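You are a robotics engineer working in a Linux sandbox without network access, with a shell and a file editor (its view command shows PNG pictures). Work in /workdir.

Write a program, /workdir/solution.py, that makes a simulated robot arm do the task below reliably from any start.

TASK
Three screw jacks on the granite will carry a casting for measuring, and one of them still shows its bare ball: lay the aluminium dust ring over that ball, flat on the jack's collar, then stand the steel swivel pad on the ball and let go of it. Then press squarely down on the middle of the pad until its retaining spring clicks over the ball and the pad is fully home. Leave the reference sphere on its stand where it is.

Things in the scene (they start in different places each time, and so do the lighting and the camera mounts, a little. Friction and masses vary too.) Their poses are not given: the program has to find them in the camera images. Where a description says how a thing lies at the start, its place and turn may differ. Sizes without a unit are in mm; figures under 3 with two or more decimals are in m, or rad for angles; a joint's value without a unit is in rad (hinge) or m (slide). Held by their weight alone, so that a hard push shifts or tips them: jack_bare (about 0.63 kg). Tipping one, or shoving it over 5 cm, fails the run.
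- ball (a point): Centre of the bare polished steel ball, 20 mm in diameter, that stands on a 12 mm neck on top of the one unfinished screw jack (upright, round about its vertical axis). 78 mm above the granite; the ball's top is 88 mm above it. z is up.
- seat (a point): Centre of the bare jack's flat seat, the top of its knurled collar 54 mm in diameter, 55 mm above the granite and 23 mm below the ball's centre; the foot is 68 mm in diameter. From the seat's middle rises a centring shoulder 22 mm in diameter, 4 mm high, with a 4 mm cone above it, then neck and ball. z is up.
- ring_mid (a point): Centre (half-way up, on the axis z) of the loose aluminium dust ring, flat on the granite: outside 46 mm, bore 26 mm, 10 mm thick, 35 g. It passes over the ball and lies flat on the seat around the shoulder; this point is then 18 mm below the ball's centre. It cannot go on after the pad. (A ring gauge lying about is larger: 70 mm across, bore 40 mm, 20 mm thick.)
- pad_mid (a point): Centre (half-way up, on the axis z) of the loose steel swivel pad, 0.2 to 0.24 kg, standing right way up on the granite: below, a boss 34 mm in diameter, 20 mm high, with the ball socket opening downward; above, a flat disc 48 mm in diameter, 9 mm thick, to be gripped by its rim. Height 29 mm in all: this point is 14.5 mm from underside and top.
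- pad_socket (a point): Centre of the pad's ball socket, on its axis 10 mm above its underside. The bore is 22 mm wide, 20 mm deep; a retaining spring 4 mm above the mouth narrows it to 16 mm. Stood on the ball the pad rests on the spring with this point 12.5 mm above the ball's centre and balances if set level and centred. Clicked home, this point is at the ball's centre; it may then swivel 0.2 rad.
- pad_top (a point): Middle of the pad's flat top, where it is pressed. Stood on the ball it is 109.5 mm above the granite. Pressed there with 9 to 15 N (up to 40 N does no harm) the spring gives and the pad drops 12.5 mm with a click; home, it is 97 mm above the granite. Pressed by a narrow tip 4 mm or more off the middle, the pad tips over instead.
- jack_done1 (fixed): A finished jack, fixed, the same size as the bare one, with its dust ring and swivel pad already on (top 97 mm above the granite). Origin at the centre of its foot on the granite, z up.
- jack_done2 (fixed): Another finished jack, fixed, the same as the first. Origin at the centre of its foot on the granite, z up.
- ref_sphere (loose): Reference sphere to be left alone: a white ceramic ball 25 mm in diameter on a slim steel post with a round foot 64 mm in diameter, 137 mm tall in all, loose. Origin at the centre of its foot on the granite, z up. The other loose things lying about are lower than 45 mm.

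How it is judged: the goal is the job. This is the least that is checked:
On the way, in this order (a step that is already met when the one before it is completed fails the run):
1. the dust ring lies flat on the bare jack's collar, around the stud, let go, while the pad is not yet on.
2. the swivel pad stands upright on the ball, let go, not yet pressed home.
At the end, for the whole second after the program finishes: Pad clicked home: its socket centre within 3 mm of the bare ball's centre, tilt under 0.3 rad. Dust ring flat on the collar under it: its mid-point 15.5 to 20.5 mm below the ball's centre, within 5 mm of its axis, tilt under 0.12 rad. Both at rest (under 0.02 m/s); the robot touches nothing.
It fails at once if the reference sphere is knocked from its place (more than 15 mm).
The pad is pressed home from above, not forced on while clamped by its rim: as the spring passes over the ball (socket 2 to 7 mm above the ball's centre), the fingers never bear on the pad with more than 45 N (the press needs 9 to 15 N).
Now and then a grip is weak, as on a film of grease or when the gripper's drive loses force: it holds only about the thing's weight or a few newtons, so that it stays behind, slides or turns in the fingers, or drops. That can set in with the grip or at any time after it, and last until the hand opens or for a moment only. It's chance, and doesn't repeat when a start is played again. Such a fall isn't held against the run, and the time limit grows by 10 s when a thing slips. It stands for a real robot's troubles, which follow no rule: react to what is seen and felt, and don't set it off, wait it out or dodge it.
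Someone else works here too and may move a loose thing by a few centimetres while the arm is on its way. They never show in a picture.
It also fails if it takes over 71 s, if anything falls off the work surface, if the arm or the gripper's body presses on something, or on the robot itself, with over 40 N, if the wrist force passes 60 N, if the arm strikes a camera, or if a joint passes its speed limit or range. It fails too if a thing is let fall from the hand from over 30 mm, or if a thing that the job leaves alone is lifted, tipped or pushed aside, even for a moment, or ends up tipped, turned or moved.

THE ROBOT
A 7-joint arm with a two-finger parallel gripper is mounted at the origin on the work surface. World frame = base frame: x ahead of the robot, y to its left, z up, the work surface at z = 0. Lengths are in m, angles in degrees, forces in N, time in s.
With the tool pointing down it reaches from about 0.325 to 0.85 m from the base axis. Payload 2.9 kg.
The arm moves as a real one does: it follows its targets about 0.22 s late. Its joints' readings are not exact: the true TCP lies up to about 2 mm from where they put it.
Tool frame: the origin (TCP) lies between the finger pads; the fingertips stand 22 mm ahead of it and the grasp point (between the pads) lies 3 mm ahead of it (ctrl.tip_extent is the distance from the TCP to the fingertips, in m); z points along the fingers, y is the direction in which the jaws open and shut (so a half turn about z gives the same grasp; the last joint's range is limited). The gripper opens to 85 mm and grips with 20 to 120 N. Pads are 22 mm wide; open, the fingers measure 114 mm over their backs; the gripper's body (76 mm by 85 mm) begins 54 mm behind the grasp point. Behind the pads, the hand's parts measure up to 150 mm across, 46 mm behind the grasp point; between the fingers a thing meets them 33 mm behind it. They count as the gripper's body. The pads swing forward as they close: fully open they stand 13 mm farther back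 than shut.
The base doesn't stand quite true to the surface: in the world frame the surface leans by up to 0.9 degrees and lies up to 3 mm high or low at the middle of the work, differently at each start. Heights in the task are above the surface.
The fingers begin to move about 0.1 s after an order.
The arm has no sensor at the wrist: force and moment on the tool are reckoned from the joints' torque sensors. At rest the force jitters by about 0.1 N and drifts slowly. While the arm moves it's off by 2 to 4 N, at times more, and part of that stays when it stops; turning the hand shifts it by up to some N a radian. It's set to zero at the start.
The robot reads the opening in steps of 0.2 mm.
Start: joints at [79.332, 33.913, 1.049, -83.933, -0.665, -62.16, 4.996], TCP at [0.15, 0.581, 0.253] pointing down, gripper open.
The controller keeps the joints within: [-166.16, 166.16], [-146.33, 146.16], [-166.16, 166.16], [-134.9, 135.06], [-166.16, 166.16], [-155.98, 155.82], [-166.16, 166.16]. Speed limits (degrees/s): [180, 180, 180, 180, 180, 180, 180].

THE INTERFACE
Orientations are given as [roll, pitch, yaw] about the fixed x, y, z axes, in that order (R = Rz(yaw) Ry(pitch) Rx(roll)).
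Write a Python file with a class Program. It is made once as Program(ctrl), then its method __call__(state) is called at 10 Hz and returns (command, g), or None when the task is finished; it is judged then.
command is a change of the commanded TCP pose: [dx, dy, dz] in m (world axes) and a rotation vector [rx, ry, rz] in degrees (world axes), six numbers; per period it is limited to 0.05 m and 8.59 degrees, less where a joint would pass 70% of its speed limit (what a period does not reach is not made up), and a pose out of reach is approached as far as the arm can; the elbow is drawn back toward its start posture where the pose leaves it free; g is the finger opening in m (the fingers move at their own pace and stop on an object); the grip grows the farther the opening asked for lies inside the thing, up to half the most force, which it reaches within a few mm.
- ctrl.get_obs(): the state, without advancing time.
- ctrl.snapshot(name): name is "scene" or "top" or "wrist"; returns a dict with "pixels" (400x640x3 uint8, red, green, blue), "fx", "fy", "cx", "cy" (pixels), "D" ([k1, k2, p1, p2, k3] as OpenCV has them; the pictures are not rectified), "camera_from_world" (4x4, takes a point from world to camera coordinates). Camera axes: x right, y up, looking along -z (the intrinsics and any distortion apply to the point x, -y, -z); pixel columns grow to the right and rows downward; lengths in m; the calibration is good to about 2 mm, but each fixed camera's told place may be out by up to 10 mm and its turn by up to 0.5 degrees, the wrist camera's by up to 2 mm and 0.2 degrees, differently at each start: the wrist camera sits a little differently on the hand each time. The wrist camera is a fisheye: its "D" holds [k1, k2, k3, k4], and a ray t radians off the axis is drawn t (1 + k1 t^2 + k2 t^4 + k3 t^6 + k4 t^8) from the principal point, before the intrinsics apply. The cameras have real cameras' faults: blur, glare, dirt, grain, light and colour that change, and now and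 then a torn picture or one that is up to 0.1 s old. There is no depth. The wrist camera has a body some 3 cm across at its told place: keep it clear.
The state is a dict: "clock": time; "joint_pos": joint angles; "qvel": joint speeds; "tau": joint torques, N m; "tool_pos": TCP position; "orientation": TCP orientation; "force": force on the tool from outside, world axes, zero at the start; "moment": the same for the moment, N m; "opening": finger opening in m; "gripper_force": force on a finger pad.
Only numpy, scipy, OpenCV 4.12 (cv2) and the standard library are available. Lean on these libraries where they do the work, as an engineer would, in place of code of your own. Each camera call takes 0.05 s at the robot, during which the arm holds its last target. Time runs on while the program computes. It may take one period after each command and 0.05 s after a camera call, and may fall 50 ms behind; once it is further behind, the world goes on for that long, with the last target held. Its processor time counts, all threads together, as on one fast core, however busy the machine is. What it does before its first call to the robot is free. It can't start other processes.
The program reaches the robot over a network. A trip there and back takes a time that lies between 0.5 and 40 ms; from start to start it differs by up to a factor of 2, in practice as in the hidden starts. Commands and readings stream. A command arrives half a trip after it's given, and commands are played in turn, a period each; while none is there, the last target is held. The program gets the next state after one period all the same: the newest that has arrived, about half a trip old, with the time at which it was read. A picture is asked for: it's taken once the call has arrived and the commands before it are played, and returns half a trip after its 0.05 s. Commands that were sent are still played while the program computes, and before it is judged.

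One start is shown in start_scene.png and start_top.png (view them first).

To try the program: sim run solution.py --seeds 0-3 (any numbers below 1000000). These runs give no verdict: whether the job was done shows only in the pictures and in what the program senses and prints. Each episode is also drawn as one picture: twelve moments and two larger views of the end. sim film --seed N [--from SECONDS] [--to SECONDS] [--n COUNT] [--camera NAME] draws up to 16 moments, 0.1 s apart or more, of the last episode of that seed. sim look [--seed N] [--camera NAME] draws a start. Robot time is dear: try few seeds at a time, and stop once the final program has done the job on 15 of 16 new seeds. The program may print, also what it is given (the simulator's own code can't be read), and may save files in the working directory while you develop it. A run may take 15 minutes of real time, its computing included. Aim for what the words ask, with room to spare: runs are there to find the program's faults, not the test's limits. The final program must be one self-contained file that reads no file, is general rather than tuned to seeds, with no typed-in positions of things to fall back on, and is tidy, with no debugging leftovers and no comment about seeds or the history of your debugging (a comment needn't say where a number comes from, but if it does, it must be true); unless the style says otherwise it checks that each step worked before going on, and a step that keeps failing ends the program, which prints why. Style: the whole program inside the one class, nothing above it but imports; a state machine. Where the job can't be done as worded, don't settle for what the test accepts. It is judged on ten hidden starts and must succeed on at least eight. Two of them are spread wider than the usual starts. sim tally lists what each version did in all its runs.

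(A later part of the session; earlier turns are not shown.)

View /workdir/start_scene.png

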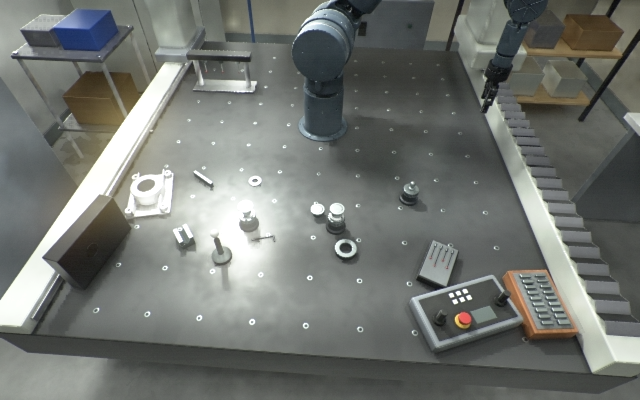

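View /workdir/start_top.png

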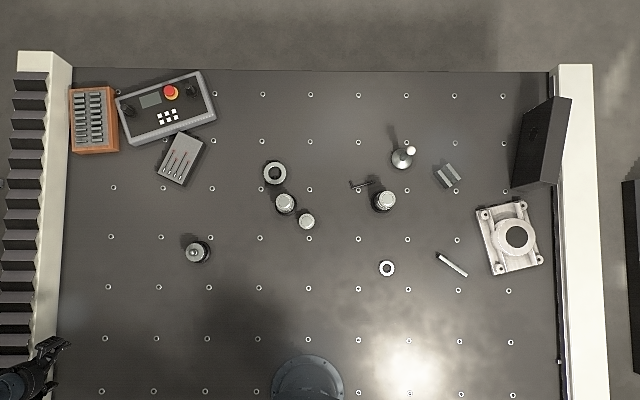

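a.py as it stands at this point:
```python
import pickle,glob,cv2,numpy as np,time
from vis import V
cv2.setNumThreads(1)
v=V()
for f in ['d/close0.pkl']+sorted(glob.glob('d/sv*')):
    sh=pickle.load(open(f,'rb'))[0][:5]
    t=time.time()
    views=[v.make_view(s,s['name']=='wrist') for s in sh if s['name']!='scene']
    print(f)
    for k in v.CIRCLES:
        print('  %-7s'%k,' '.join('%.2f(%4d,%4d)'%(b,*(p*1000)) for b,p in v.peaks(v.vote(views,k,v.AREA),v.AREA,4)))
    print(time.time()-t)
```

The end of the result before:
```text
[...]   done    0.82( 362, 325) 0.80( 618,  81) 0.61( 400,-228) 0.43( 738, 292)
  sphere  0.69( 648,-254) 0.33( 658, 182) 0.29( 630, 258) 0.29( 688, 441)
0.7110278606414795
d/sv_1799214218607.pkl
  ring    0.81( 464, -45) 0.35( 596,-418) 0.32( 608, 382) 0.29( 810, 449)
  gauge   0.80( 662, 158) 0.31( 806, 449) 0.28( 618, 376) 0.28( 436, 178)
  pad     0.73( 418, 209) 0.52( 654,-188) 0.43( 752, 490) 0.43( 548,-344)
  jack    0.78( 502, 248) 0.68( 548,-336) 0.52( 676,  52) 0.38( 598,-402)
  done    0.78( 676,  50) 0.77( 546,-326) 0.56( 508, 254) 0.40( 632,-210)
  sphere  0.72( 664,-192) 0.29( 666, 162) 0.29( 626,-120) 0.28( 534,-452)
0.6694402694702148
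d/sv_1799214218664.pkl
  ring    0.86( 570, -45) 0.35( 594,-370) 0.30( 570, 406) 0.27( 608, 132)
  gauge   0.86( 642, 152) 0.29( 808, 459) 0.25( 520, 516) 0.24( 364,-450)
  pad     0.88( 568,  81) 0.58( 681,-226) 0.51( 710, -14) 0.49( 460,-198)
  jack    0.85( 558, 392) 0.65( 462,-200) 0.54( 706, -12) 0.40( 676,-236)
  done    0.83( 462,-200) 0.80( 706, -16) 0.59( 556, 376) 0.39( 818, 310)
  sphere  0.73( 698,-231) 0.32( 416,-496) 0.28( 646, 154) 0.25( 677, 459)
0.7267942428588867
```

```bash
cd /workdir; cat > a.py <<'E'
import pickle,glob,cv2,numpy as np,time
np.set_printoptions(precision=2,suppress=True,linewidth=200)
for f in sorted(glob.glob('d/sv*')):
    sh,log=pickle.load(open(f,'rb'))
    st=log[0][0];print(st['joint_pos'],st['tool_pos']*1000,st['orientation'],'|',sh[1]['st']['clock'],sh[1]['st']['tool_pos']*1000,'|',(log[-1][0]['tool_pos']-log[-1][1])*1000,log[-1][0]['orientation'])
sh,log,_=pickle.load(open('d/close0.pkl','rb'))
t=np.array([s['clock'] for s,p in log]);e=np.array([s['tool_pos']-p for s,p in log])*1000-[1.78,2.8,2.1]
for i in range(75,250): print('%.2f'%t[i],e[i],log[i][0]['orientation'],log[i][0]['force'])
E
python3 a.py
```

```text
[ 79.34  33.92   1.14 -84.3   -0.6  -62.16   5.  ] [148.2  578.13 250.87] [-179.92    0.38   75.58] | 0.1167 [148.13 578.14 250.88] | [1.95 5.03 3.96] [179.79  -0.72  -0.1 ]
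[ 79.33  33.92   1.14 -83.95  -0.6  -62.16   5.  ] [148.88 581.23 252.9 ] [-179.9     0.03   75.56] | 0.1167 [148.83 581.3  252.96] | [1.29 1.97 1.95] [179.77  -0.36  -0.09]
[ 79.32  34.51   1.14 -84.31  -0.6  -62.16   5.  ] [148.22 576.75 244.74] [-179.96    0.97   75.55] | 0.1167 [148.08 577.02 245.11] | [ 1.91  6.45 10.13] [179.83  -1.31  -0.08]
[ 79.34  33.92   1.15 -84.3   -0.6  -62.16   5.  ] [148.15 578.15 250.87] [-179.92    0.38   75.58] | 0.125 [148.07 578.17 250.88] | [2.   5.   3.97] [179.79  -0.72  -0.11]
[ 79.33  34.5    1.15 -83.92  -0.6  -62.16   5.  ] [148.66 580.29 247.06] [-179.93    0.57   75.57] | 0.1167 [148.52 580.38 247.11] | [1.47 2.89 7.82] [179.8   -0.91  -0.09]
[ 79.34  33.92   1.15 -83.95  -0.6  -62.16   5.  ] [148.71 581.27 252.9 ] [-179.89    0.03   75.58] | 0.1167 [148.68 581.33 252.96] | [1.44 1.9  1.95] [179.76  -0.36  -0.1 ]
[ 79.33  33.92   1.14 -84.3   -0.6  -62.16   5.  ] [148.4  578.13 250.9 ] [-179.93    0.37   75.56] | 0.1167 [148.3  578.15 250.91] | [1.76 5.08 3.96] [179.8   -0.71  -0.08]
[ 79.33  34.5    1.15 -84.31  -0.6  -62.16   5.  ] [147.96 576.82 244.77] [-179.96    0.97   75.58] | 0.1167 [147.86 577.06 245.14] | [ 2.15  6.34 10.09] [179.83  -1.31  -0.1 ]
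[ 79.34  34.48   1.15 -83.92  -0.6  -62.16   5.  ] [148.54 580.33 247.17] [-179.93    0.56   75.58] | 0.125 [148.39 580.41 247.2 ] | [1.6  2.83 7.66] [179.8  -0.9  -0.1]
[ 79.34  34.5    1.15 -84.31  -0.6  -62.16   5.  ] [147.89 576.85 244.74] [-179.96    0.97   75.58] | 0.1167 [147.8  577.1  245.11] | [ 2.21  6.3  10.13] [179.82  -1.31  -0.11]
7.88 [ 58.75 -70.23   2.34] [-179.95   -0.17  -14.11] [ 4.37 -7.13 -0.17]
7.97 [ 43.75 -50.98   3.23] [-179.92   -0.26   -9.62] [ 4.73 -6.69 -0.61]
8.07 [ 26.33 -29.71   3.93] [-179.91   -0.34   -5.77] [ 5.22 -4.18 -1.55]
8.18 [ 13.63 -14.48   4.45] [-179.9    -0.41   -2.98] [ 3.43 -5.27 -0.64]
8.28 [ 6.82 -6.48  4.5 ] [-179.94   -0.48   -1.35] [ 4.13 -4.76  0.8 ]
8.38 [ 3.43 -4.39  3.21] [179.89  -0.49  -0.63] [ 3.77 -6.35 -0.61]
8.47 [ 1.46 -3.09  2.02] [179.81  -0.38  -0.23] [ 5.52 -5.81 -0.54]
8.57 [ 0.95 -2.04  1.62] [179.8   -0.4   -0.07] [ 4.72 -5.34 -0.63]
8.68 [ 0.74 -1.03 15.57] [179.85  -0.44  -0.04] [ 4.31 -6.02 -0.61]
8.84 [ 0.72 -0.47 46.56] [179.86  -0.51  -0.02] [ 4.37 -5.35 -0.41]
8.94 [ 2.36 -0.84 76.01] [179.75  -0.9   -0.01] [ 2.06 -5.84  1.56]
9.04 [ 3.77 -1.32 77.17] [179.64  -1.13   0.  ] [ 4.14 -4.72  0.6 ]
9.14 [ 3.04 -1.64 53.36] [179.56  -0.94   0.01] [ 5.8  -5.28  0.04]
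9.24 [ 1.04 -0.56 27.91] [179.62  -0.49   0.09] [ 4.48 -4.52 -0.27]
9.34 [-0.63  0.52 11.22] [179.73  -0.16   0.15] [ 6.31 -4.56 -1.65]
9.44 [-0.17  0.62  5.01] [179.77  -0.24   0.14] [ 2.32 -4.81 -0.83]
9.54 [1.03 0.04 3.75] [179.77  -0.48   0.08] [ 4.51 -6.05 -0.83]
9.64 [ 1.31 -0.35  3.2 ] [179.79  -0.58   0.01] [ 3.67 -6.38  0.1 ]
9.74 [ 0.97 -0.25  2.23] [179.84  -0.54  -0.02] [ 4.13 -6.35 -0.19]
9.90 [0.22 0.37 0.72] [179.94  -0.42  -0.01] [ 4.13 -6.23  1.63]
10.00 [0.04 0.46 0.33] [179.96  -0.38   0.2 ] [ 3.54 -7.32  0.99]
10.10 [0.16 0.09 0.36] [179.94  -0.42   0.8 ] [ 4.57 -4.45  2.36]
10.20 [-0.33  0.75 -0.69] [-179.91   -0.39    2.06] [ 3.26 -5.52 -1.51]
10.30 [-1.49  1.01 -2.28] [-179.87   -0.16    4.61] [ 5.36 -4.79  0.65]
10.40 [-2.66  1.37 -4.26] [-179.76    0.05    7.78] [ 5.24 -3.15 -0.07]
10.50 [-3.57  1.61 -5.57] [-179.64    0.17   11.68] [ 3.45 -3.72 -0.14]
10.60 [-3.48  1.55 -5.48] [-179.6     0.12   16.21] [ 4.41 -3.97  0.37]
10.70 [-3.37  1.49 -5.25] [-179.57    0.06   21.24] [ 4.15 -2.25  1.21]
10.80 [-3.38  1.48 -5.18] [-179.53    0.     26.66] [ 4.13 -2.45 -0.22]
10.90 [-3.4   1.48 -5.16] [-179.49   -0.06   32.35] [ 4.14 -1.66 -1.57]
11.00 [-3.41  1.47 -5.12] [-179.46   -0.13   38.2 ] [ 2.93 -0.96 -1.72]
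11.10 [-3.41  1.46 -5.08] [-179.44   -0.2    44.07] [ 1.77 -2.34 -1.25]
11.20 [-3.41  1.45 -5.03] [-179.42   -0.27   49.86] [ 1.32 -0.07 -1.52]
11.30 [-3.41  1.44 -4.99] [-179.42   -0.35   55.43] [ 0.65  0.19 -0.27]
11.40 [-3.41  1.42 -4.95] [-179.42   -0.41   60.68] [ 1.3  -0.05 -0.65]
11.50 [-3.41  1.41 -4.92] [-179.43   -0.47   65.48] [ 0.15  0.45 -0.28]
11.60 [-3.42  1.4  -4.89] [-179.44   -0.52   69.72] [-0.96  0.34  1.06]
11.70 [-3.41  1.38 -4.86] [-179.46   -0.57   73.26] [ 0.65  0.47 -0.58]
11.80 [-3.34  1.36 -4.85] [-179.48   -0.6    76.  ] [ 0.99  1.27 -1.1 ]
11.90 [-3.3   1.43 -4.85] [-179.5    -0.62   77.93] [ 1.32  0.31 -0.87]
12.00 [-3.34  1.34 -4.85] [-179.52   -0.63   79.24] [-0.15  0.29 -1.44]
12.10 [-5.28  0.96 -4.49] [-179.46   -0.6    79.65] [-1.06  0.39 -0.52]
12.20 [-4.04  0.12 -2.47] [-179.74   -0.5    79.74] [-1.53  1.43 -0.77]
12.30 [-0.73 -0.28 -0.69] [179.88  -0.43  79.88] [-2.47  1.72 -1.13]
12.40 [ 1.07 -0.35  0.63] [179.64  -0.38  79.94] [-3.11  0.67 -1.1 ]
12.57 [ 2.98 -0.71  2.43] [179.34  -0.32  79.96] [-0.35  1.21 -1.05]
12.67 [ 2.14 -0.59  3.15] [179.47  -0.31  79.86] [-1.17  0.9  -1.94]
12.77 [ 2.43 -0.8   3.75] [179.42  -0.3   79.45] [-0.21  2.27 -0.71]
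12.87 [ 1.49 -0.52  2.5 ] [179.61  -0.33  78.77] [-0.89 -0.34 -0.18]
12.97 [ 0.61 -0.17  1.16] [179.79  -0.37  77.45] [-0.36 -0.7   0.38]
13.07 [ 0.19 -0.02  0.48] [179.88  -0.38  75.61] [0.71 1.02 0.74]
13.17 [0.07 0.03 0.29] [179.91  -0.38  73.31] [-1.84  0.55  0.01]
13.27 [0.03 0.06 0.26] [179.92  -0.38  70.57] [-0.8  -1.54 -1.39]
13.37 [0.02 0.09 0.24] [179.93  -0.38  67.44] [-0.23  0.04  0.36]
13.47 [0.02 0.15 0.2 ] [179.93  -0.39  63.91] [-0.88 -0.18 -0.55]
13.57 [0.02 0.2  0.17] [179.94  -0.39  60.02] [ 0.56 -1.45 -0.18]
13.67 [0.02 0.26 0.13] [179.94  -0.39  55.79] [1.82 0.82 0.17]
13.77 [0.03 0.31 0.09] [179.95  -0.39  51.25] [ 2.27 -0.55 -1.65]
13.87 [0.03 0.37 0.05] [179.96  -0.39  46.43] [0.45 0.69 0.52]
13.97 [0.04 0.42 0.  ] [179.96  -0.39  41.37] [ 1.38 -0.59  0.76]
14.07 [ 0.05  0.48 -0.04] [179.97  -0.38  36.09] [ 2.29 -2.27 -0.34]
14.17 [ 0.07  0.54 -0.08] [179.97  -0.38  30.62] [ 3.64 -2.97  1.45]
14.27 [ 0.08  0.6  -0.13] [179.98  -0.37  24.99] [ 2.78 -3.04 -0.78]
14.37 [ 0.1   0.66 -0.17] [179.98  -0.37  19.24] [ 3.89 -3.17 -0.04]
14.47 [ 0.13  0.72 -0.22] [179.98  -0.36  13.39] [ 4.55 -4.2   0.29]
14.57 [ 0.15  0.78 -0.26] [179.99  -0.35   7.47] [ 3.51 -5.43 -0.61]
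14.67 [ 0.18  0.83 -0.31] [179.99  -0.35   1.51] [ 4.95 -3.18  0.21]
14.77 [ 0.2   0.88 -0.35] [179.99  -0.34  -4.46] [ 4.99 -4.45  0.79]
14.87 [ 0.23  0.94 -0.39] [179.99  -0.33 -10.4 ] [ 4.17 -7.36 -0.05]
14.97 [ 0.27  0.99 -0.44] [179.98  -0.32 -16.29] [ 3.34 -7.28  0.15]
15.07 [ 0.3   1.03 -0.47] [179.98  -0.32 -22.1 ] [ 3.52 -8.28  0.1 ]
15.17 [ 0.33  1.07 -0.52] [179.97  -0.31 -27.79] [ 2.38 -8.92 -0.11]
15.27 [ 0.36  1.12 -0.55] [179.97  -0.3  -33.35] [ 2.58 -9.04 -0.47]
15.37 [ 0.39  1.15 -0.59] [179.96  -0.3  -38.73] [ 2.68 -9.95 -1.37]
15.47 [ 0.41  1.19 -0.62] [179.96  -0.29 -43.91] [ 1.29 -9.27 -0.77]
15.57 [ 0.44  1.22 -0.65] [179.95  -0.29 -48.85] [  3.85 -10.86  -0.42]
15.67 [ 0.46  1.24 -0.68] [179.94  -0.29 -53.54] [  2.76 -10.15  -1.6 ]
15.77 [ 0.48  1.26 -0.7 ] [179.94  -0.29 -57.93] [  0.99 -10.5   -1.62]
15.87 [ 0.5   1.28 -0.72] [179.93  -0.29 -62.01] [ 0.92 -9.72  0.12]
15.97 [ 0.51  1.29 -0.74] [179.92  -0.28 -65.73] [  1.75 -10.55  -0.31]
16.07 [ 0.52  1.3  -0.75] [179.92  -0.29 -69.07] [  0.46 -10.83  -0.29]
16.17 [ 0.53  1.31 -0.76] [179.91  -0.29 -72.  ] [  0.89 -11.23  -1.12]
16.27 [ 0.53  1.29 -0.74] [179.93  -0.29 -74.57] [ -0.15 -11.43   0.91]
16.37 [ 0.53  1.33 -0.76] [179.94  -0.29 -76.76] [ -2.19 -12.08  -0.01]
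16.47 [ 0.36  1.06 -0.71] [179.89  -0.32 -78.47] [  1.13 -12.1   -0.41]
16.57 [ 0.76  2.35 -1.89] [179.61  -0.24 -79.01] [  0.29 -10.66  -0.71]
16.67 [ 0.7   3.68 -2.84] [179.47  -0.01 -79.38] [ -0.93 -10.49  -1.36]
16.77 [ 0.11  1.98 -1.63] [179.62  -0.17 -79.75] [ -0.39 -11.32  -2.3 ]
16.87 [ 0.1   0.87 -0.16] [179.8   -0.27 -79.95] [  0.46 -11.54  -0.24]
16.97 [0.23 0.4  0.44] [179.9   -0.31 -80.03] [ -0.12 -12.88  -1.4 ]
17.07 [ 0.1   0.17 -0.06] [179.92  -0.33 -80.07] [  0.3  -12.03  -0.31]
17.23 [-0.07  0.02 -1.59] [179.92  -0.35 -80.06] [ -0.12 -12.12  -0.31]
17.33 [-0.11 -0.04 -3.84] [179.9   -0.36 -79.85] [  0.07 -12.34  -1.19]
17.43 [-0.28 -0.02 -6.52] [179.87  -0.36 -79.21] [ -0.41 -12.99  -1.17]
17.53 [-0.35  0.04 -8.88] [179.86  -0.35 -77.66] [ -1.06 -12.4   -3.33]
17.63 [ -0.27   0.01 -10.77] [179.88  -0.36 -75.21] [ -0.62 -11.04  -3.  ]
17.73 [ -0.2   -0.03 -12.36] [179.91  -0.36 -72.02] [ -0.84 -10.71  -1.53]
17.83 [ -0.2   -0.07 -13.73] [179.92  -0.36 -68.11] [  0.76 -10.29  -1.89]
17.93 [ -0.2   -0.11 -14.81] [179.93  -0.36 -63.59] [  2.03 -10.9    0.01]
18.03 [  0.08  -0.32 -15.54] [179.97  -0.42 -58.56] [  2.41 -10.2    0.29]
18.13 [  0.73  -0.71 -15.9 ] [-179.98   -0.55  -53.13] [ 2.8  -9.28 -2.42]
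18.23 [  1.76  -1.26 -15.9 ] [-179.92   -0.75  -47.44] [  1.46 -10.65  -0.73]
18.33 [  3.17  -1.93 -15.54] [-179.87   -1.02  -41.6 ] [ 3.42 -9.92 -2.25]
18.43 [  4.36  -2.41 -14.8 ] [-179.88   -1.25  -35.72] [ 3.69 -9.68  0.93]
18.53 [  3.95  -2.18 -13.82] [-179.95   -1.21  -29.94] [ 4.14 -7.7   0.25]
18.63 [  4.06  -2.2  -12.44] [179.98  -1.25 -24.36] [ 3.87 -7.04 -1.88]
18.73 [  4.07  -2.2  -10.73] [179.9   -1.26 -19.11] [ 3.17 -6.18 -3.03]
18.83 [ 4.09 -2.22 -8.68] [179.83  -1.28 -14.31] [ 4.33 -6.54 -1.26]
18.93 [ 4.1  -2.25 -6.29] [179.76  -1.28 -10.08] [ 4.52 -6.14 -1.61]
19.03 [ 4.1  -2.29 -3.56] [179.7   -1.28  -6.53] [ 5.37 -5.78 -0.9 ]
19.13 [ 3.54 -9.43 -1.05] [179.65  -1.28  -3.8 ] [ 4.7  -4.89 -2.12]
19.23 [  1.74 -28.58   0.63] [179.63  -1.22  -1.98] [ 4.35 -4.49 -0.92]
19.33 [ -2.17 -55.89   1.01] [179.71  -0.92  -1.2 ] [ 2.94 -6.46 -1.53]
19.43 [ -5.36 -82.24  -0.05] [179.79  -0.6   -0.5 ] [ 4.14 -6.4  -0.93]
19.53 [  -7.15 -100.76   -0.47] [179.84  -0.24   0.13] [ 6.52 -5.67  0.81]
19.63 [  -9.92 -112.71   -0.25] [179.92   0.14   0.18] [ 3.29 -5.32 -0.37]
19.73 [ -10.04 -115.79    0.06] [179.91   0.22   0.26] [ 4.08 -5.08 -0.52]
19.83 [  -8.6  -109.23    0.32] [179.88   0.15   0.37] [ 4.46 -4.29 -0.86]
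19.93 [ -7.14 -92.84   0.47] [179.86   0.13   0.48] [ 3.59 -4.68 -1.3 ]
20.03 [ -6.96 -66.64   0.79] [179.84   0.11   0.6 ] [ 2.53 -4.43  0.09]
20.13 [ -6.92 -38.83   1.4 ] [179.86  -0.01   0.7 ] [ 3.33 -4.6  -1.12]
20.23 [ -3.31 -18.38   3.38] [179.94  -0.51   0.82] [ 4.09 -5.46 -1.19]
20.33 [-1.72 -7.39  3.36] [-180.     -0.68    0.66] [ 4.58 -4.96 -0.17]
20.43 [-0.22 -3.67  2.43] [179.98  -0.7    0.29] [ 6.3  -6.21 -1.24]
20.53 [-0.72 -2.43  1.1 ] [179.91  -0.44   0.08] [ 5.55 -6.3  -0.31]
20.63 [-0.49 -1.53  0.36] [179.9   -0.38  -0.01] [ 5.32 -5.35 -1.42]
20.73 [-0.32 -0.96  9.6 ] [179.9   -0.37  -0.1 ] [ 5.25 -4.77  0.02]
20.89 [-0.08 -0.38 30.27] [179.91  -0.38  -0.22] [ 3.97 -5.61  0.07]
20.99 [-1.17 -0.32 49.09] [179.89  -0.16  -0.13] [ 4.45 -6.07  1.74]
21.09 [ 1.63  0.56 50.69] [179.95  -0.38  -0.09] [ 4.24 -5.84  0.08]
21.19 [ 5.16  1.33 35.37] [179.97  -0.71  -0.05] [ 5.61 -4.35  1.1 ]
21.29 [ 2.66  0.44 18.06] [179.81  -0.32  -0.07] [ 2.8  -3.82 -2.08]
21.39 [ 1.14 -0.07  6.85] [179.73  -0.16  -0.04] [ 4.58 -5.98 -0.59]
21.49 [ 0.43 -0.09  2.92] [179.76  -0.23  -0.02] [ 3.52 -3.75 -1.75]
21.59 [0.99 0.29 2.45] [179.86  -0.43  -0.01] [ 5.12 -4.95 -1.9 ]
21.69 [1.19 0.74 2.22] [179.95  -0.52   0.  ] [ 4.31 -4.67 -1.83]
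21.79 [ 1.06  1.07 -9.25] [-180.     -0.51    0.02] [ 5.13 -3.51 -0.55]
21.96 [ -0.07   1.33 -34.93] [-179.96   -0.33    0.02] [ 3.87 -4.48 -0.5 ]
22.06 [  0.1    0.53 -58.61] [-180.     -0.37   -0.05] [ 3.9  -4.27  0.07]
22.16 [ -6.24  -2.83 -63.95] [179.73   0.48  -0.26] [ 2.73 -6.55 -3.26]
22.26 [ -6.05  -6.22 -45.38] [179.82   0.54  -0.24] [ 3.97 -5.81 -1.59]
22.36 [ -1.25 -15.61 -24.22] [-179.93    0.07   -0.42] [ 3.9  -3.21  1.14]
22.46 [  2.79 -31.31  -9.85] [-179.89   -0.15   -0.82] [ 4.32 -5.61  0.27]
22.56 [  7.21 -48.65  -2.32] [179.97  -0.22  -1.81] [ 5.2  -8.04 -1.69]
22.66 [ 11.14 -65.14   1.59] [179.72  -0.31  -3.71] [ 4.05 -8.05 -0.57]
22.76 [ 14.83 -77.02   6.43] [179.91  -0.63  -7.12] [ 3.52 -6.13  1.83]
22.86 [ 17.45 -85.6    8.8 ] [-179.95   -0.75  -11.52] [ 5.04 -6.43 -1.04]
22.96 [ 18.58 -90.64   9.14] [-179.91   -0.68  -16.7 ] [ 4.71 -9.34 -0.96]
23.06 [ 18.93 -91.97   8.95] [-179.9    -0.6   -22.45] [ 4.47 -8.77 -0.4 ]
23.16 [ 18.57 -89.46   8.61] [-179.89   -0.55  -28.52] [ 2.51 -7.93 -0.22]
23.26 [ 17.38 -83.09   7.98] [-179.88   -0.5   -34.64] [ 2.74 -7.27 -0.6 ]
23.36 [ 15.29 -72.86   7.01] [-179.89   -0.47  -40.57] [  2.18 -10.14  -1.03]
23.46 [ 12.31 -58.78   5.69] [-179.91   -0.44  -46.03] [ 3.4  -9.27  0.9 ]
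23.56 [  8.48 -40.82   4.05] [-179.93   -0.42  -50.76] [  3.67 -10.08  -1.52]
23.66 [  4.66 -23.3    2.43] [-179.95   -0.42  -54.51] [  2.61 -11.16  -1.1 ]
23.76 [  1.94 -11.33   1.26] [-179.96   -0.42  -57.05] [ 1.95 -9.83 -0.03]
23.86 [ 0.95 -5.95  1.09] [-179.93   -0.43  -58.69] [  1.59 -11.6   -1.7 ]
23.96 [ 1.26 -4.98  1.77] [-179.88   -0.4   -59.9 ] [  1.79 -10.36  -2.1 ]
24.06 [-0.09 -2.44  0.7 ] [179.99  -0.4  -60.05] [  1.86 -12.04  -2.8 ]
24.16 [-1.61  0.54 -0.51] [179.86  -0.41 -59.83] [  2.67 -11.13   0.36]
24.26 [-1.94  1.91 -1.52] [179.74  -0.44 -59.74] [  3.01 -10.88  -0.07]
24.43 [-0.16  1.57 -1.74] [179.7   -0.46 -59.87] [  1.17 -12.18   0.7 ]
24.52 [ 0.18  1.14 -0.28] [179.76  -0.42 -59.76] [ 0.11 -9.16 -0.84]
24.62 [-1.06 -0.37  0.13] [179.6   -0.42 -59.29] [ 2.01 -9.77 -0.67]
24.73 [-1.02 -0.53  0.28] [179.66  -0.4  -57.77] [-0.65 -9.98  0.22]
24.82 [-0.41 -0.23  0.37] [179.8   -0.38 -55.48] [  2.36 -10.5   -1.77]
24.93 [-0.49 -0.41  0.4 ] [179.78  -0.37 -52.47] [ 2.18 -9.36 -0.8 ]
25.02 [-0.41 -0.46  0.45] [179.79  -0.37 -48.74] [  2.69 -10.54  -1.72]
25.12 [-0.37 -0.51  0.5 ] [179.79  -0.36 -44.38] [ 3.25 -9.73 -1.66]
25.23 [-0.32 -0.57  0.55] [179.79  -0.35 -39.5 ] [ 2.13 -9.55 -1.11]
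25.32 [-0.26 -0.62  0.62] [179.8   -0.35 -34.18] [ 2.29 -6.74 -0.71]
25.43 [-0.2  -0.67  0.69] [179.81  -0.34 -28.54] [ 3.54 -7.39 -1.16]
25.52 [-0.14 -0.72  0.76] [179.82  -0.34 -22.66] [ 2.78 -6.14  0.06]
25.62 [-0.07 -0.76  0.83] [179.83  -0.33 -16.66] [ 3.22 -6.51  0.28]
25.73 [-0.01 -0.8   0.9 ] [179.83  -0.33 -10.63] [ 3.32 -5.73 -0.09]
```

```bash
cd /workdir; cat > a.py <<'E'
import pickle,glob,cv2,numpy as np,time
np.set_printoptions(precision=2,suppress=True,linewidth=200)
sh,log,_=pickle.load(open('d/close0.pkl','rb'))
t=np.array([s['clock'] for s,p in log]);e=np.array([s['tool_pos']-p for s,p in log])*1000-[1.78,2.8,2.1]
for i in list(range(88,130))+list(range(285,345)): print('%.2f'%t[i],e[i],log[i][0]['joint_pos'],log[i][0]['tau'][:6].round(1))
E
python3 a.py; python3 -c "import matplotlib"
```

```text
9.24 [ 1.04 -0.56 27.91] [ -13.94   36.53   -4.91 -110.18    5.    -32.91  -22.15] [-21.8 -66.    5.7  -2.3   5.1   4.4]
9.34 [-0.63  0.52 11.22] [ -14.03   38.33   -4.72 -110.56    5.27  -31.08  -22.38] [-22.8 -84.7   4.5  -4.2   5.    3.3]
9.44 [-0.17  0.62  5.01] [ -14.15   38.99   -4.58 -110.67    5.45  -30.24  -22.55] [-21.8 -60.1   5.4  -3.5   5.3   5.1]
9.54 [1.03 0.04 3.75] [ -14.26   39.12   -4.52 -110.68    5.58  -29.87  -22.67] [-21.  -36.7   6.2  -6.    5.5   4.3]
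9.64 [ 1.31 -0.35  3.2 ] [ -14.34   39.17   -4.51 -110.69    5.7   -29.73  -22.77] [-20.7 -30.6   6.7  -5.7   5.6   4.8]
9.74 [ 0.97 -0.25  2.23] [ -14.37   39.28   -4.51 -110.69    5.8   -29.68  -22.86] [-20.7 -32.9   4.8  -5.5   5.6   4.6]
9.90 [0.22 0.37 0.72] [ -14.37   39.45   -4.51 -110.69    5.93  -29.67  -22.99] [-19.8 -35.4   0.7  -3.9   5.5   4.7]
10.00 [0.04 0.46 0.33] [ -14.37   39.5    -4.51 -110.69    5.95  -29.66  -23.22] [-24.1 -37.    2.8  -4.1   5.    4.8]
10.10 [0.16 0.09 0.36] [ -14.43   39.49   -4.49 -110.69    5.95  -29.63  -23.85] [-26.7 -45.8   9.4  -9.7  -0.6   4.9]
10.20 [-0.33  0.75 -0.69] [ -14.68   39.49   -4.19 -110.82    5.86  -29.56  -25.06] [-23.9 -71.1   9.5  -7.3  -8.2   5. ]
10.30 [-1.49  1.01 -2.28] [ -15.04   39.49   -3.65 -111.11    5.09  -29.46  -26.9 ] [ -25.8 -100.1    7.7   -8.    -6.2    4.6]
10.40 [-2.66  1.37 -4.26] [ -15.54   39.5    -2.97 -111.44    4.27  -29.32  -29.34] [ -26.6 -132.9    7.6   -8.1   -7.1    4.9]
10.50 [-3.57  1.61 -5.57] [ -16.15   39.36   -2.14 -111.86    3.25  -29.16  -32.33] [ -25.6 -132.5    8.2   -6.8   -6.9    5.4]
10.60 [-3.48  1.55 -5.48] [ -16.85   39.04   -1.18 -112.32    2.08  -28.99  -35.8 ] [ -26.  -124.3    8.6   -7.8   -6.8    5.1]
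10.70 [-3.37  1.49 -5.25] [ -17.64   38.67   -0.14 -112.84    0.79  -28.81  -39.68] [ -26.5 -121.7    8.1   -7.3   -7.1    5.4]
10.80 [-3.38  1.48 -5.18] [ -18.47   38.31    0.98 -113.38   -0.56  -28.65  -43.87] [ -26.3 -121.8    8.1   -7.2   -6.9    5.3]
10.90 [-3.4   1.48 -5.16] [ -19.34   37.95    2.12 -113.94   -1.95  -28.49  -48.3 ] [ -26.2 -122.     7.8   -6.6   -7.1    5.3]
11.00 [-3.41  1.47 -5.12] [ -20.21   37.61    3.27 -114.5    -3.33  -28.36  -52.88] [ -25.9 -121.6    7.9   -5.6   -7.     5.8]
11.10 [-3.41  1.46 -5.08] [ -21.07   37.28    4.39 -115.04   -4.67  -28.24  -57.52] [ -24.8 -120.8    8.8   -5.1   -6.6    6.1]
11.20 [-3.41  1.45 -5.03] [ -21.9    36.99    5.45 -115.55   -5.94  -28.15  -62.13] [ -25.1 -120.5    8.    -4.2   -6.9    6.4]
11.30 [-3.41  1.44 -4.99] [ -22.66   36.72    6.42 -116.01   -7.1   -28.08  -66.63] [ -24.6 -119.5    8.    -3.7   -7.     6.6]
11.40 [-3.41  1.42 -4.95] [ -23.33   36.5     7.29 -116.42   -8.12  -28.03  -70.93] [ -24.  -118.8    7.6   -3.9   -6.8    6.4]
11.50 [-3.41  1.41 -4.92] [ -23.9    36.31    8.02 -116.76   -8.97  -28.    -74.94] [ -23.3 -118.4    7.6   -3.    -6.8    6.8]
11.60 [-3.42  1.4  -4.89] [ -24.34   36.17    8.58 -117.02   -9.62  -27.99  -78.56] [ -22.4 -117.6    7.8   -2.2   -6.6    7.2]
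11.70 [-3.41  1.38 -4.86] [ -24.64   36.08    8.95 -117.18  -10.05  -27.99  -81.7 ] [ -21.9 -117.3    6.8   -2.7   -6.5    6.6]
11.80 [-3.34  1.36 -4.85] [ -24.76   36.05    9.11 -117.25  -10.23  -27.99  -84.28] [ -21.4 -117.1    5.9   -2.4   -6.5    6.1]
11.90 [-3.3   1.43 -4.85] [ -24.76   36.05    9.12 -117.25  -10.23  -27.99  -86.2 ] [  -4.7 -114.    -3.8    2.5   -3.     5.4]
12.00 [-3.34  1.34 -4.85] [ -24.76   36.05    9.11 -117.25  -10.23  -27.98  -87.52] [  29.  -128.   -25.1   16.     5.4    4.6]
12.10 [-5.28  0.96 -4.49] [ -24.54   36.03    8.69 -117.25   -9.77  -27.99  -88.45] [  27.4 -124.1  -21.6   33.3    4.9    3.2]
12.20 [-4.04  0.12 -2.47] [ -24.08   35.94    8.08 -116.97   -9.12  -27.99  -89.17] [  24.  -116.   -19.9   31.9    4.6    1.6]
12.30 [-0.73 -0.28 -0.69] [ -23.59   35.93    7.56 -116.53   -8.53  -27.98  -89.79] [  22.6 -109.4  -20.9   29.9    4.5   -0.4]
12.40 [ 1.07 -0.35  0.63] [ -23.14   35.92    7.07 -116.21   -7.93  -27.99  -90.35] [ 22.9 -93.4 -20.3  31.    4.7  -3. ]
12.57 [ 2.98 -0.71  2.43] [ -22.55   35.92    6.35 -115.8    -7.09  -28.01  -91.13] [ 21.6 -59.  -20.8  29.5   4.6  -7.9]
12.67 [ 2.14 -0.59  3.15] [ -22.28   35.93    6.01 -115.62   -6.66  -28.27  -91.44] [ 24.2 -30.1 -22.3  30.9   4.8  -6.2]
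12.77 [ 2.43 -0.8   3.75] [ -21.94   35.99    5.54 -115.37   -6.09  -28.36  -91.56] [ 23.6 -20.5 -23.1  30.4   4.7  -6.8]
12.87 [ 1.49 -0.52  2.5 ] [ -21.51   36.31    4.97 -115.08   -5.38  -28.47  -91.56] [ 25.4 -29.4 -22.3  30.3   5.3  -6.7]
12.97 [ 0.61 -0.17  1.16] [ -20.99   36.66    4.28 -114.73   -4.53  -28.58  -91.03] [ 25.5 -33.9 -22.6  29.9   5.4  -6.9]
13.07 [ 0.19 -0.02  0.48] [ -20.4    36.97    3.49 -114.33   -3.56  -28.7   -90.1 ] [ 24.7 -33.3 -23.9  29.7   5.1  -7. ]
13.17 [0.07 0.03 0.29] [ -19.74   37.26    2.61 -113.89   -2.47  -28.83  -88.81] [ 25.3 -32.7 -23.3  31.2   5.3  -6.3]
13.27 [0.03 0.06 0.26] [ -19.03   37.55    1.65 -113.41   -1.28  -28.97  -87.18] [ 25.8 -32.1 -23.1  30.2   5.7  -6.9]
13.37 [0.02 0.09 0.24] [ -18.28   37.87    0.62 -112.9    -0.01  -29.13  -85.22] [ 25.2 -31.4 -24.2  30.1   5.4  -6.9]
13.47 [0.02 0.15 0.2 ] [ -17.49   38.22   -0.46 -112.37    1.34  -29.3   -82.93] [ 25.3 -32.2 -24.5  30.7   5.5  -6.8]
29.38 [-0.59  2.55 -3.31] [  33.09   31.87   15.48 -109.35  -11.73  -40.36  -60.95] [  -7.2 -112.    -2.6   10.    -5.6    5.9]
29.48 [-0.55  2.49 -3.31] [  33.09   31.87   15.47 -109.35  -11.72  -40.36  -62.89] [  24.1 -103.9  -23.    17.7    0.4    5.6]
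29.58 [ 0.12  0.23 -3.13] [  33.23   31.87   15.09 -109.34  -11.65  -40.36  -64.19] [  25.  -113.8  -22.2   24.8    4.2    5.3]
29.68 [-1.23 -2.01 -3.13] [  33.63   31.87   14.44 -109.35  -11.12  -40.36  -65.07] [  24.5 -115.1  -19.3   36.2    3.6    4.3]
29.78 [-1.76 -2.31 -2.42] [  34.13   31.88   13.8  -109.19  -10.63  -40.36  -65.72] [  21.7 -110.2  -21.    38.     2.9    3.8]
29.88 [-0.43 -0.68 -0.53] [  34.64   31.87   13.16 -108.79  -10.15  -40.36  -66.27] [ 21.1 -99.3 -21.   35.4   3.1   3.4]
29.98 [0.35 0.23 0.93] [  35.13   31.87   12.52 -108.47   -9.66  -40.36  -66.76] [ 22.1 -80.8 -20.1  36.    3.4   2.5]
30.15 [1.3  1.23 3.04] [  35.84   31.87   11.59 -108.05   -8.96  -40.36  -67.42] [ 21.1 -41.9 -19.7  35.5   3.5   0.4]
30.25 [1.67 1.58 3.91] [  36.19   31.88   11.12 -107.84   -8.59  -40.36  -67.58] [ 24.  -20.8 -22.3  37.3   3.6  -0.9]
30.35 [1.62 1.59 3.27] [  36.67   32.11   10.46 -107.55   -8.08  -40.36  -67.57] [ 25.5 -25.2 -22.3  36.6   4.1  -2.9]
30.45 [1.27 1.27 1.75] [  37.31   32.49    9.58 -107.19   -7.4   -40.36  -66.66] [ 25.7 -32.4 -23.   37.1   4.   -5. ]
30.55 [1.08 1.23 0.67] [  38.1    32.87    8.52 -106.74   -6.57  -40.36  -65.12] [ 25.6 -34.4 -23.3  37.3   4.   -7.2]
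30.65 [0.77 1.   0.34] [  39.01   33.21    7.29 -106.22   -5.61  -40.48  -62.98] [ 25.1 -33.  -24.2  37.2   3.8  -5.4]
30.75 [0.63 0.91 0.31] [  40.01   33.57    5.93 -105.65   -4.52  -40.58  -60.24] [ 24.6 -30.8 -24.9  37.1   3.8  -5.8]
30.85 [0.64 1.   0.32] [  41.08   33.97    4.46 -105.04   -3.34  -40.66  -56.95] [ 25.5 -31.1 -24.3  36.6   4.4  -6. ]
30.95 [0.58 1.01 0.27] [  42.2    34.41    2.92 -104.39   -2.07  -40.78  -53.2 ] [ 24.9 -31.8 -25.2  36.2   4.2  -6.4]
31.05 [0.53 1.04 0.21] [  43.35   34.89    1.33 -103.72   -0.75  -40.91  -49.05] [ 25.  -32.5 -25.2  36.3   4.4  -6.3]
31.15 [0.49 1.07 0.14] [  44.5    35.39   -0.28 -103.05    0.62  -41.07  -44.6 ] [ 25.7 -32.2 -24.6  34.9   4.9  -6.9]
31.25 [0.45 1.1  0.09] [  45.64   35.91   -1.89 -102.37    2.    -41.24  -39.92] [ 25.  -32.9 -25.3  34.2   4.8  -7.4]
31.35 [0.42 1.15 0.03] [  46.74   36.44   -3.47 -101.7     3.38  -41.43  -35.09] [ 24.6 -33.7 -25.4  34.8   4.8  -6.8]
31.45 [ 0.38  1.19 -0.03] [  47.8    36.97   -4.99 -101.06    4.72  -41.63  -30.2 ] [ 24.3 -35.1 -25.8  35.    4.7  -6.8]
31.55 [ 0.36  1.24 -0.08] [  48.79   37.5    -6.44 -100.44    6.02  -41.85  -25.33] [ 24.2 -36.4 -25.6  35.3   4.8  -6.5]
31.65 [ 0.33  1.29 -0.13] [ 49.71  38.01  -7.79 -99.87   7.24 -42.07 -20.57] [ 24.3 -36.7 -25.3  33.8   5.   -7.3]
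31.75 [ 0.31  1.35 -0.18] [ 50.53  38.48  -9.02 -99.35   8.37 -42.28 -16.  ] [ 23.9 -37.9 -25.4  33.9   4.9  -7.1]
31.85 [ 0.3   1.4  -0.22] [ 51.25  38.92 -10.12 -98.88   9.37 -42.48 -11.7 ] [ 24.9 -38.8 -24.   32.8   5.4  -7.7]
31.95 [ 0.28  1.45 -0.26] [ 51.87  39.3  -11.05 -98.48  10.24 -42.67  -7.76] [ 23.7 -39.9 -24.6  33.3   5.   -7.3]
32.05 [ 0.27  1.5  -0.3 ] [ 52.36  39.61 -11.81 -98.16  10.94 -42.83  -4.27] [ 23.  -41.  -24.6  33.3   4.8  -7.1]
32.15 [ 0.27  1.55 -0.33] [ 52.73  39.85 -12.38 -97.91  11.47 -42.95  -1.32] [ 23.2 -42.5 -23.9  33.4   5.   -7. ]
32.25 [ 0.26  1.58 -0.36] [ 52.96  40.01 -12.73 -97.76  11.8  -43.03   1.02] [ 22.8 -43.2 -23.3  32.6   4.9  -7.3]
32.35 [ 0.19  1.51 -0.36] [ 53.05  40.07 -12.86 -97.7   11.9  -43.08   2.67] [ 21.3 -44.2 -24.4  31.8   4.4  -7.5]
32.45 [-0.    1.21 -0.3 ] [ 53.04  40.06 -12.87 -97.7   11.9  -43.14   3.7 ] [  9.4 -58.8 -16.2  28.6   1.7  -7.3]
32.55 [-0.08  1.26 -0.33] [ 53.05  40.06 -12.87 -97.7   11.9  -43.14   4.31] [ -8.9 -77.9   0.7  22.1  -4.3  -7. ]
32.65 [ 0.04  1.34 -0.39] [ 53.03  40.06 -12.78 -97.71  11.73 -43.14   4.7 ] [ -23.8 -101.5    9.9   13.1   -6.3   -5.9]
32.75 [-0.09  2.62 -1.29] [ 52.87  40.07 -12.35 -97.7   11.31 -43.14   5.  ] [ -24.8 -129.4    3.7   -0.2   -6.4   -5.3]
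32.85 [-0.12 14.46 -1.98] [ 52.58  40.01 -11.99 -97.82  10.98 -43.14   5.25] [ -22.7 -138.7    3.    -0.4   -6.8   -3.3]
33.02 [-0.68 39.82 -0.53] [ 52.19  39.57 -11.56 -98.22  10.54 -43.14   5.54] [ -25.  -128.6    3.9   -1.7   -6.4    0. ]
33.12 [-1.92 63.46 -0.08] [ 51.84  39.26 -11.38 -98.68  10.41 -43.13   5.47] [ -36.8 -143.3    1.3   -9.9   -6.5    8.1]
33.22 [-1.63 63.3  -0.45] [  50.85   38.63  -11.34 -100.08   10.39  -42.3     4.18] [ -39.3 -150.    -1.1   -9.1   -5.9    6.9]
33.32 [-0.96 42.07 -0.16] [  49.19   37.61  -11.37 -102.19   10.38  -41.17    2.27] [ -26.4 -127.6   -5.8   -3.5   -3.8    6.2]
33.42 [-0.88 21.35  0.65] [  47.48   36.59  -11.41 -104.15   10.38  -40.21    0.41] [ -14.6 -107.6   -8.1    4.1   -2.9    6.7]
33.52 [-0.27  8.81  1.3 ] [  46.36   35.94  -11.41 -105.35   10.38  -39.48   -0.77] [ -12.8 -101.7   -7.1    4.6   -2.7    6. ]
33.62 [0.21 3.62 1.19] [  45.86   35.7   -11.39 -105.87   10.38  -39.09   -1.3 ] [ -18.  -111.5   -1.1    0.8   -4.1    5.9]
33.72 [0.18 0.99 0.62] [  45.63   35.65  -11.38 -106.12   10.38  -38.89   -1.47] [ -20.7 -119.4    7.6   -0.3   -7.     6. ]
33.82 [ 0.11 -0.17  0.26] [  45.48   35.6   -11.27 -106.28   10.23  -38.79   -1.49] [ -20.9 -120.     6.5   -0.6   -6.2    6. ]
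33.92 [-0.17  0.21 16.48] [  45.38   35.52  -11.06 -106.38   10.07  -38.71   -1.49] [ -22.1 -119.2    5.5   -0.2   -6.4    6.4]
34.02 [-0.07  0.23 52.62] [  45.27   35.45  -10.9  -106.46    9.93  -38.64   -1.49] [ -23.7 -102.5    7.3   -1.6   -6.     7.6]
34.12 [ 1.5   1.47 87.02] [  45.06   35.47  -10.63 -106.7     9.9   -37.9    -1.49] [-27.   25.4   9.6  -3.9  -4.2   9.8]
34.22 [ 5.63  3.48 92.38] [  44.64   36.44  -10.06 -107.2     9.89  -35.63   -1.5 ] [-29.7  63.2  12.7  -5.1   4.3  10.1]
34.32 [ 6.46  3.65 65.09] [  43.93   39.15   -9.09 -107.94   10.19  -32.21   -1.99] [-23.9  -1.1   7.4  -3.    5.6   7.6]
34.42 [ 4.13  2.35 34.63] [  43.23   42.28   -8.11 -108.55   10.7   -28.98   -2.4 ] [-17.6 -79.7   2.8  -1.9   5.2   5.6]
34.52 [ 2.17  0.59 15.07] [  42.76   44.34   -7.49 -108.87   10.96  -26.97   -2.65] [-17.1 -97.7   1.1  -2.9   5.6   5.2]
34.62 [1.89 0.5  7.55] [  42.56   45.12   -7.25 -108.99   11.21  -26.03   -2.78] [-19.7 -67.5   3.3  -4.7   4.9   5.7]
34.72 [2.28 1.04 5.34] [  42.48   45.33   -7.14 -109.05   11.32  -25.6    -2.81] [-21.3 -44.2   4.6  -6.    5.2   5.8]
34.82 [2.   1.24 4.05] [  42.44   45.43   -7.05 -109.11   11.36  -25.41   -2.81] [-21.3 -38.7   5.5  -5.5   5.4   6.1]
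34.92 [1.32 0.96 3.2 ] [  42.4    45.56   -6.99 -109.16   11.36  -25.33   -2.81] [-21.1 -41.4   5.5  -5.6   5.2   5.9]
35.08 [0.42 0.44 2.13] [  42.34   45.71   -6.91 -109.21   11.36  -25.27   -2.81] [-21.5 -42.8   4.7  -5.8   3.9   6. ]
35.17 [0.18 0.33 2.08] [  42.32   45.76   -6.88 -109.23   11.36  -25.23   -2.81] [-21.8 -41.7   4.8  -5.5   2.6   6.2]
35.27 [-0.02  0.31  2.01] [  42.29   45.81   -6.83 -109.25   11.36  -25.17   -2.7 ] [-21.6 -41.6   5.2  -4.9   1.1   6.4]
35.38 [-0.21  0.3   1.91] [  42.25   45.86   -6.79 -109.27   11.36  -25.11   -2.64] [-21.3 -41.7   5.4  -5.2  -0.7   6.4]
35.48 [-0.35  0.33  1.83] [  42.22   45.91   -6.74 -109.29   11.36  -25.04   -2.58] [-21.2 -42.1   5.6  -4.9  -3.1   6.5]
Traceback (most recent call last):
  File "<string>", line 1, in <module>
    import matplotlib
ModuleNotFoundError: No module named 'matplotlib'
```

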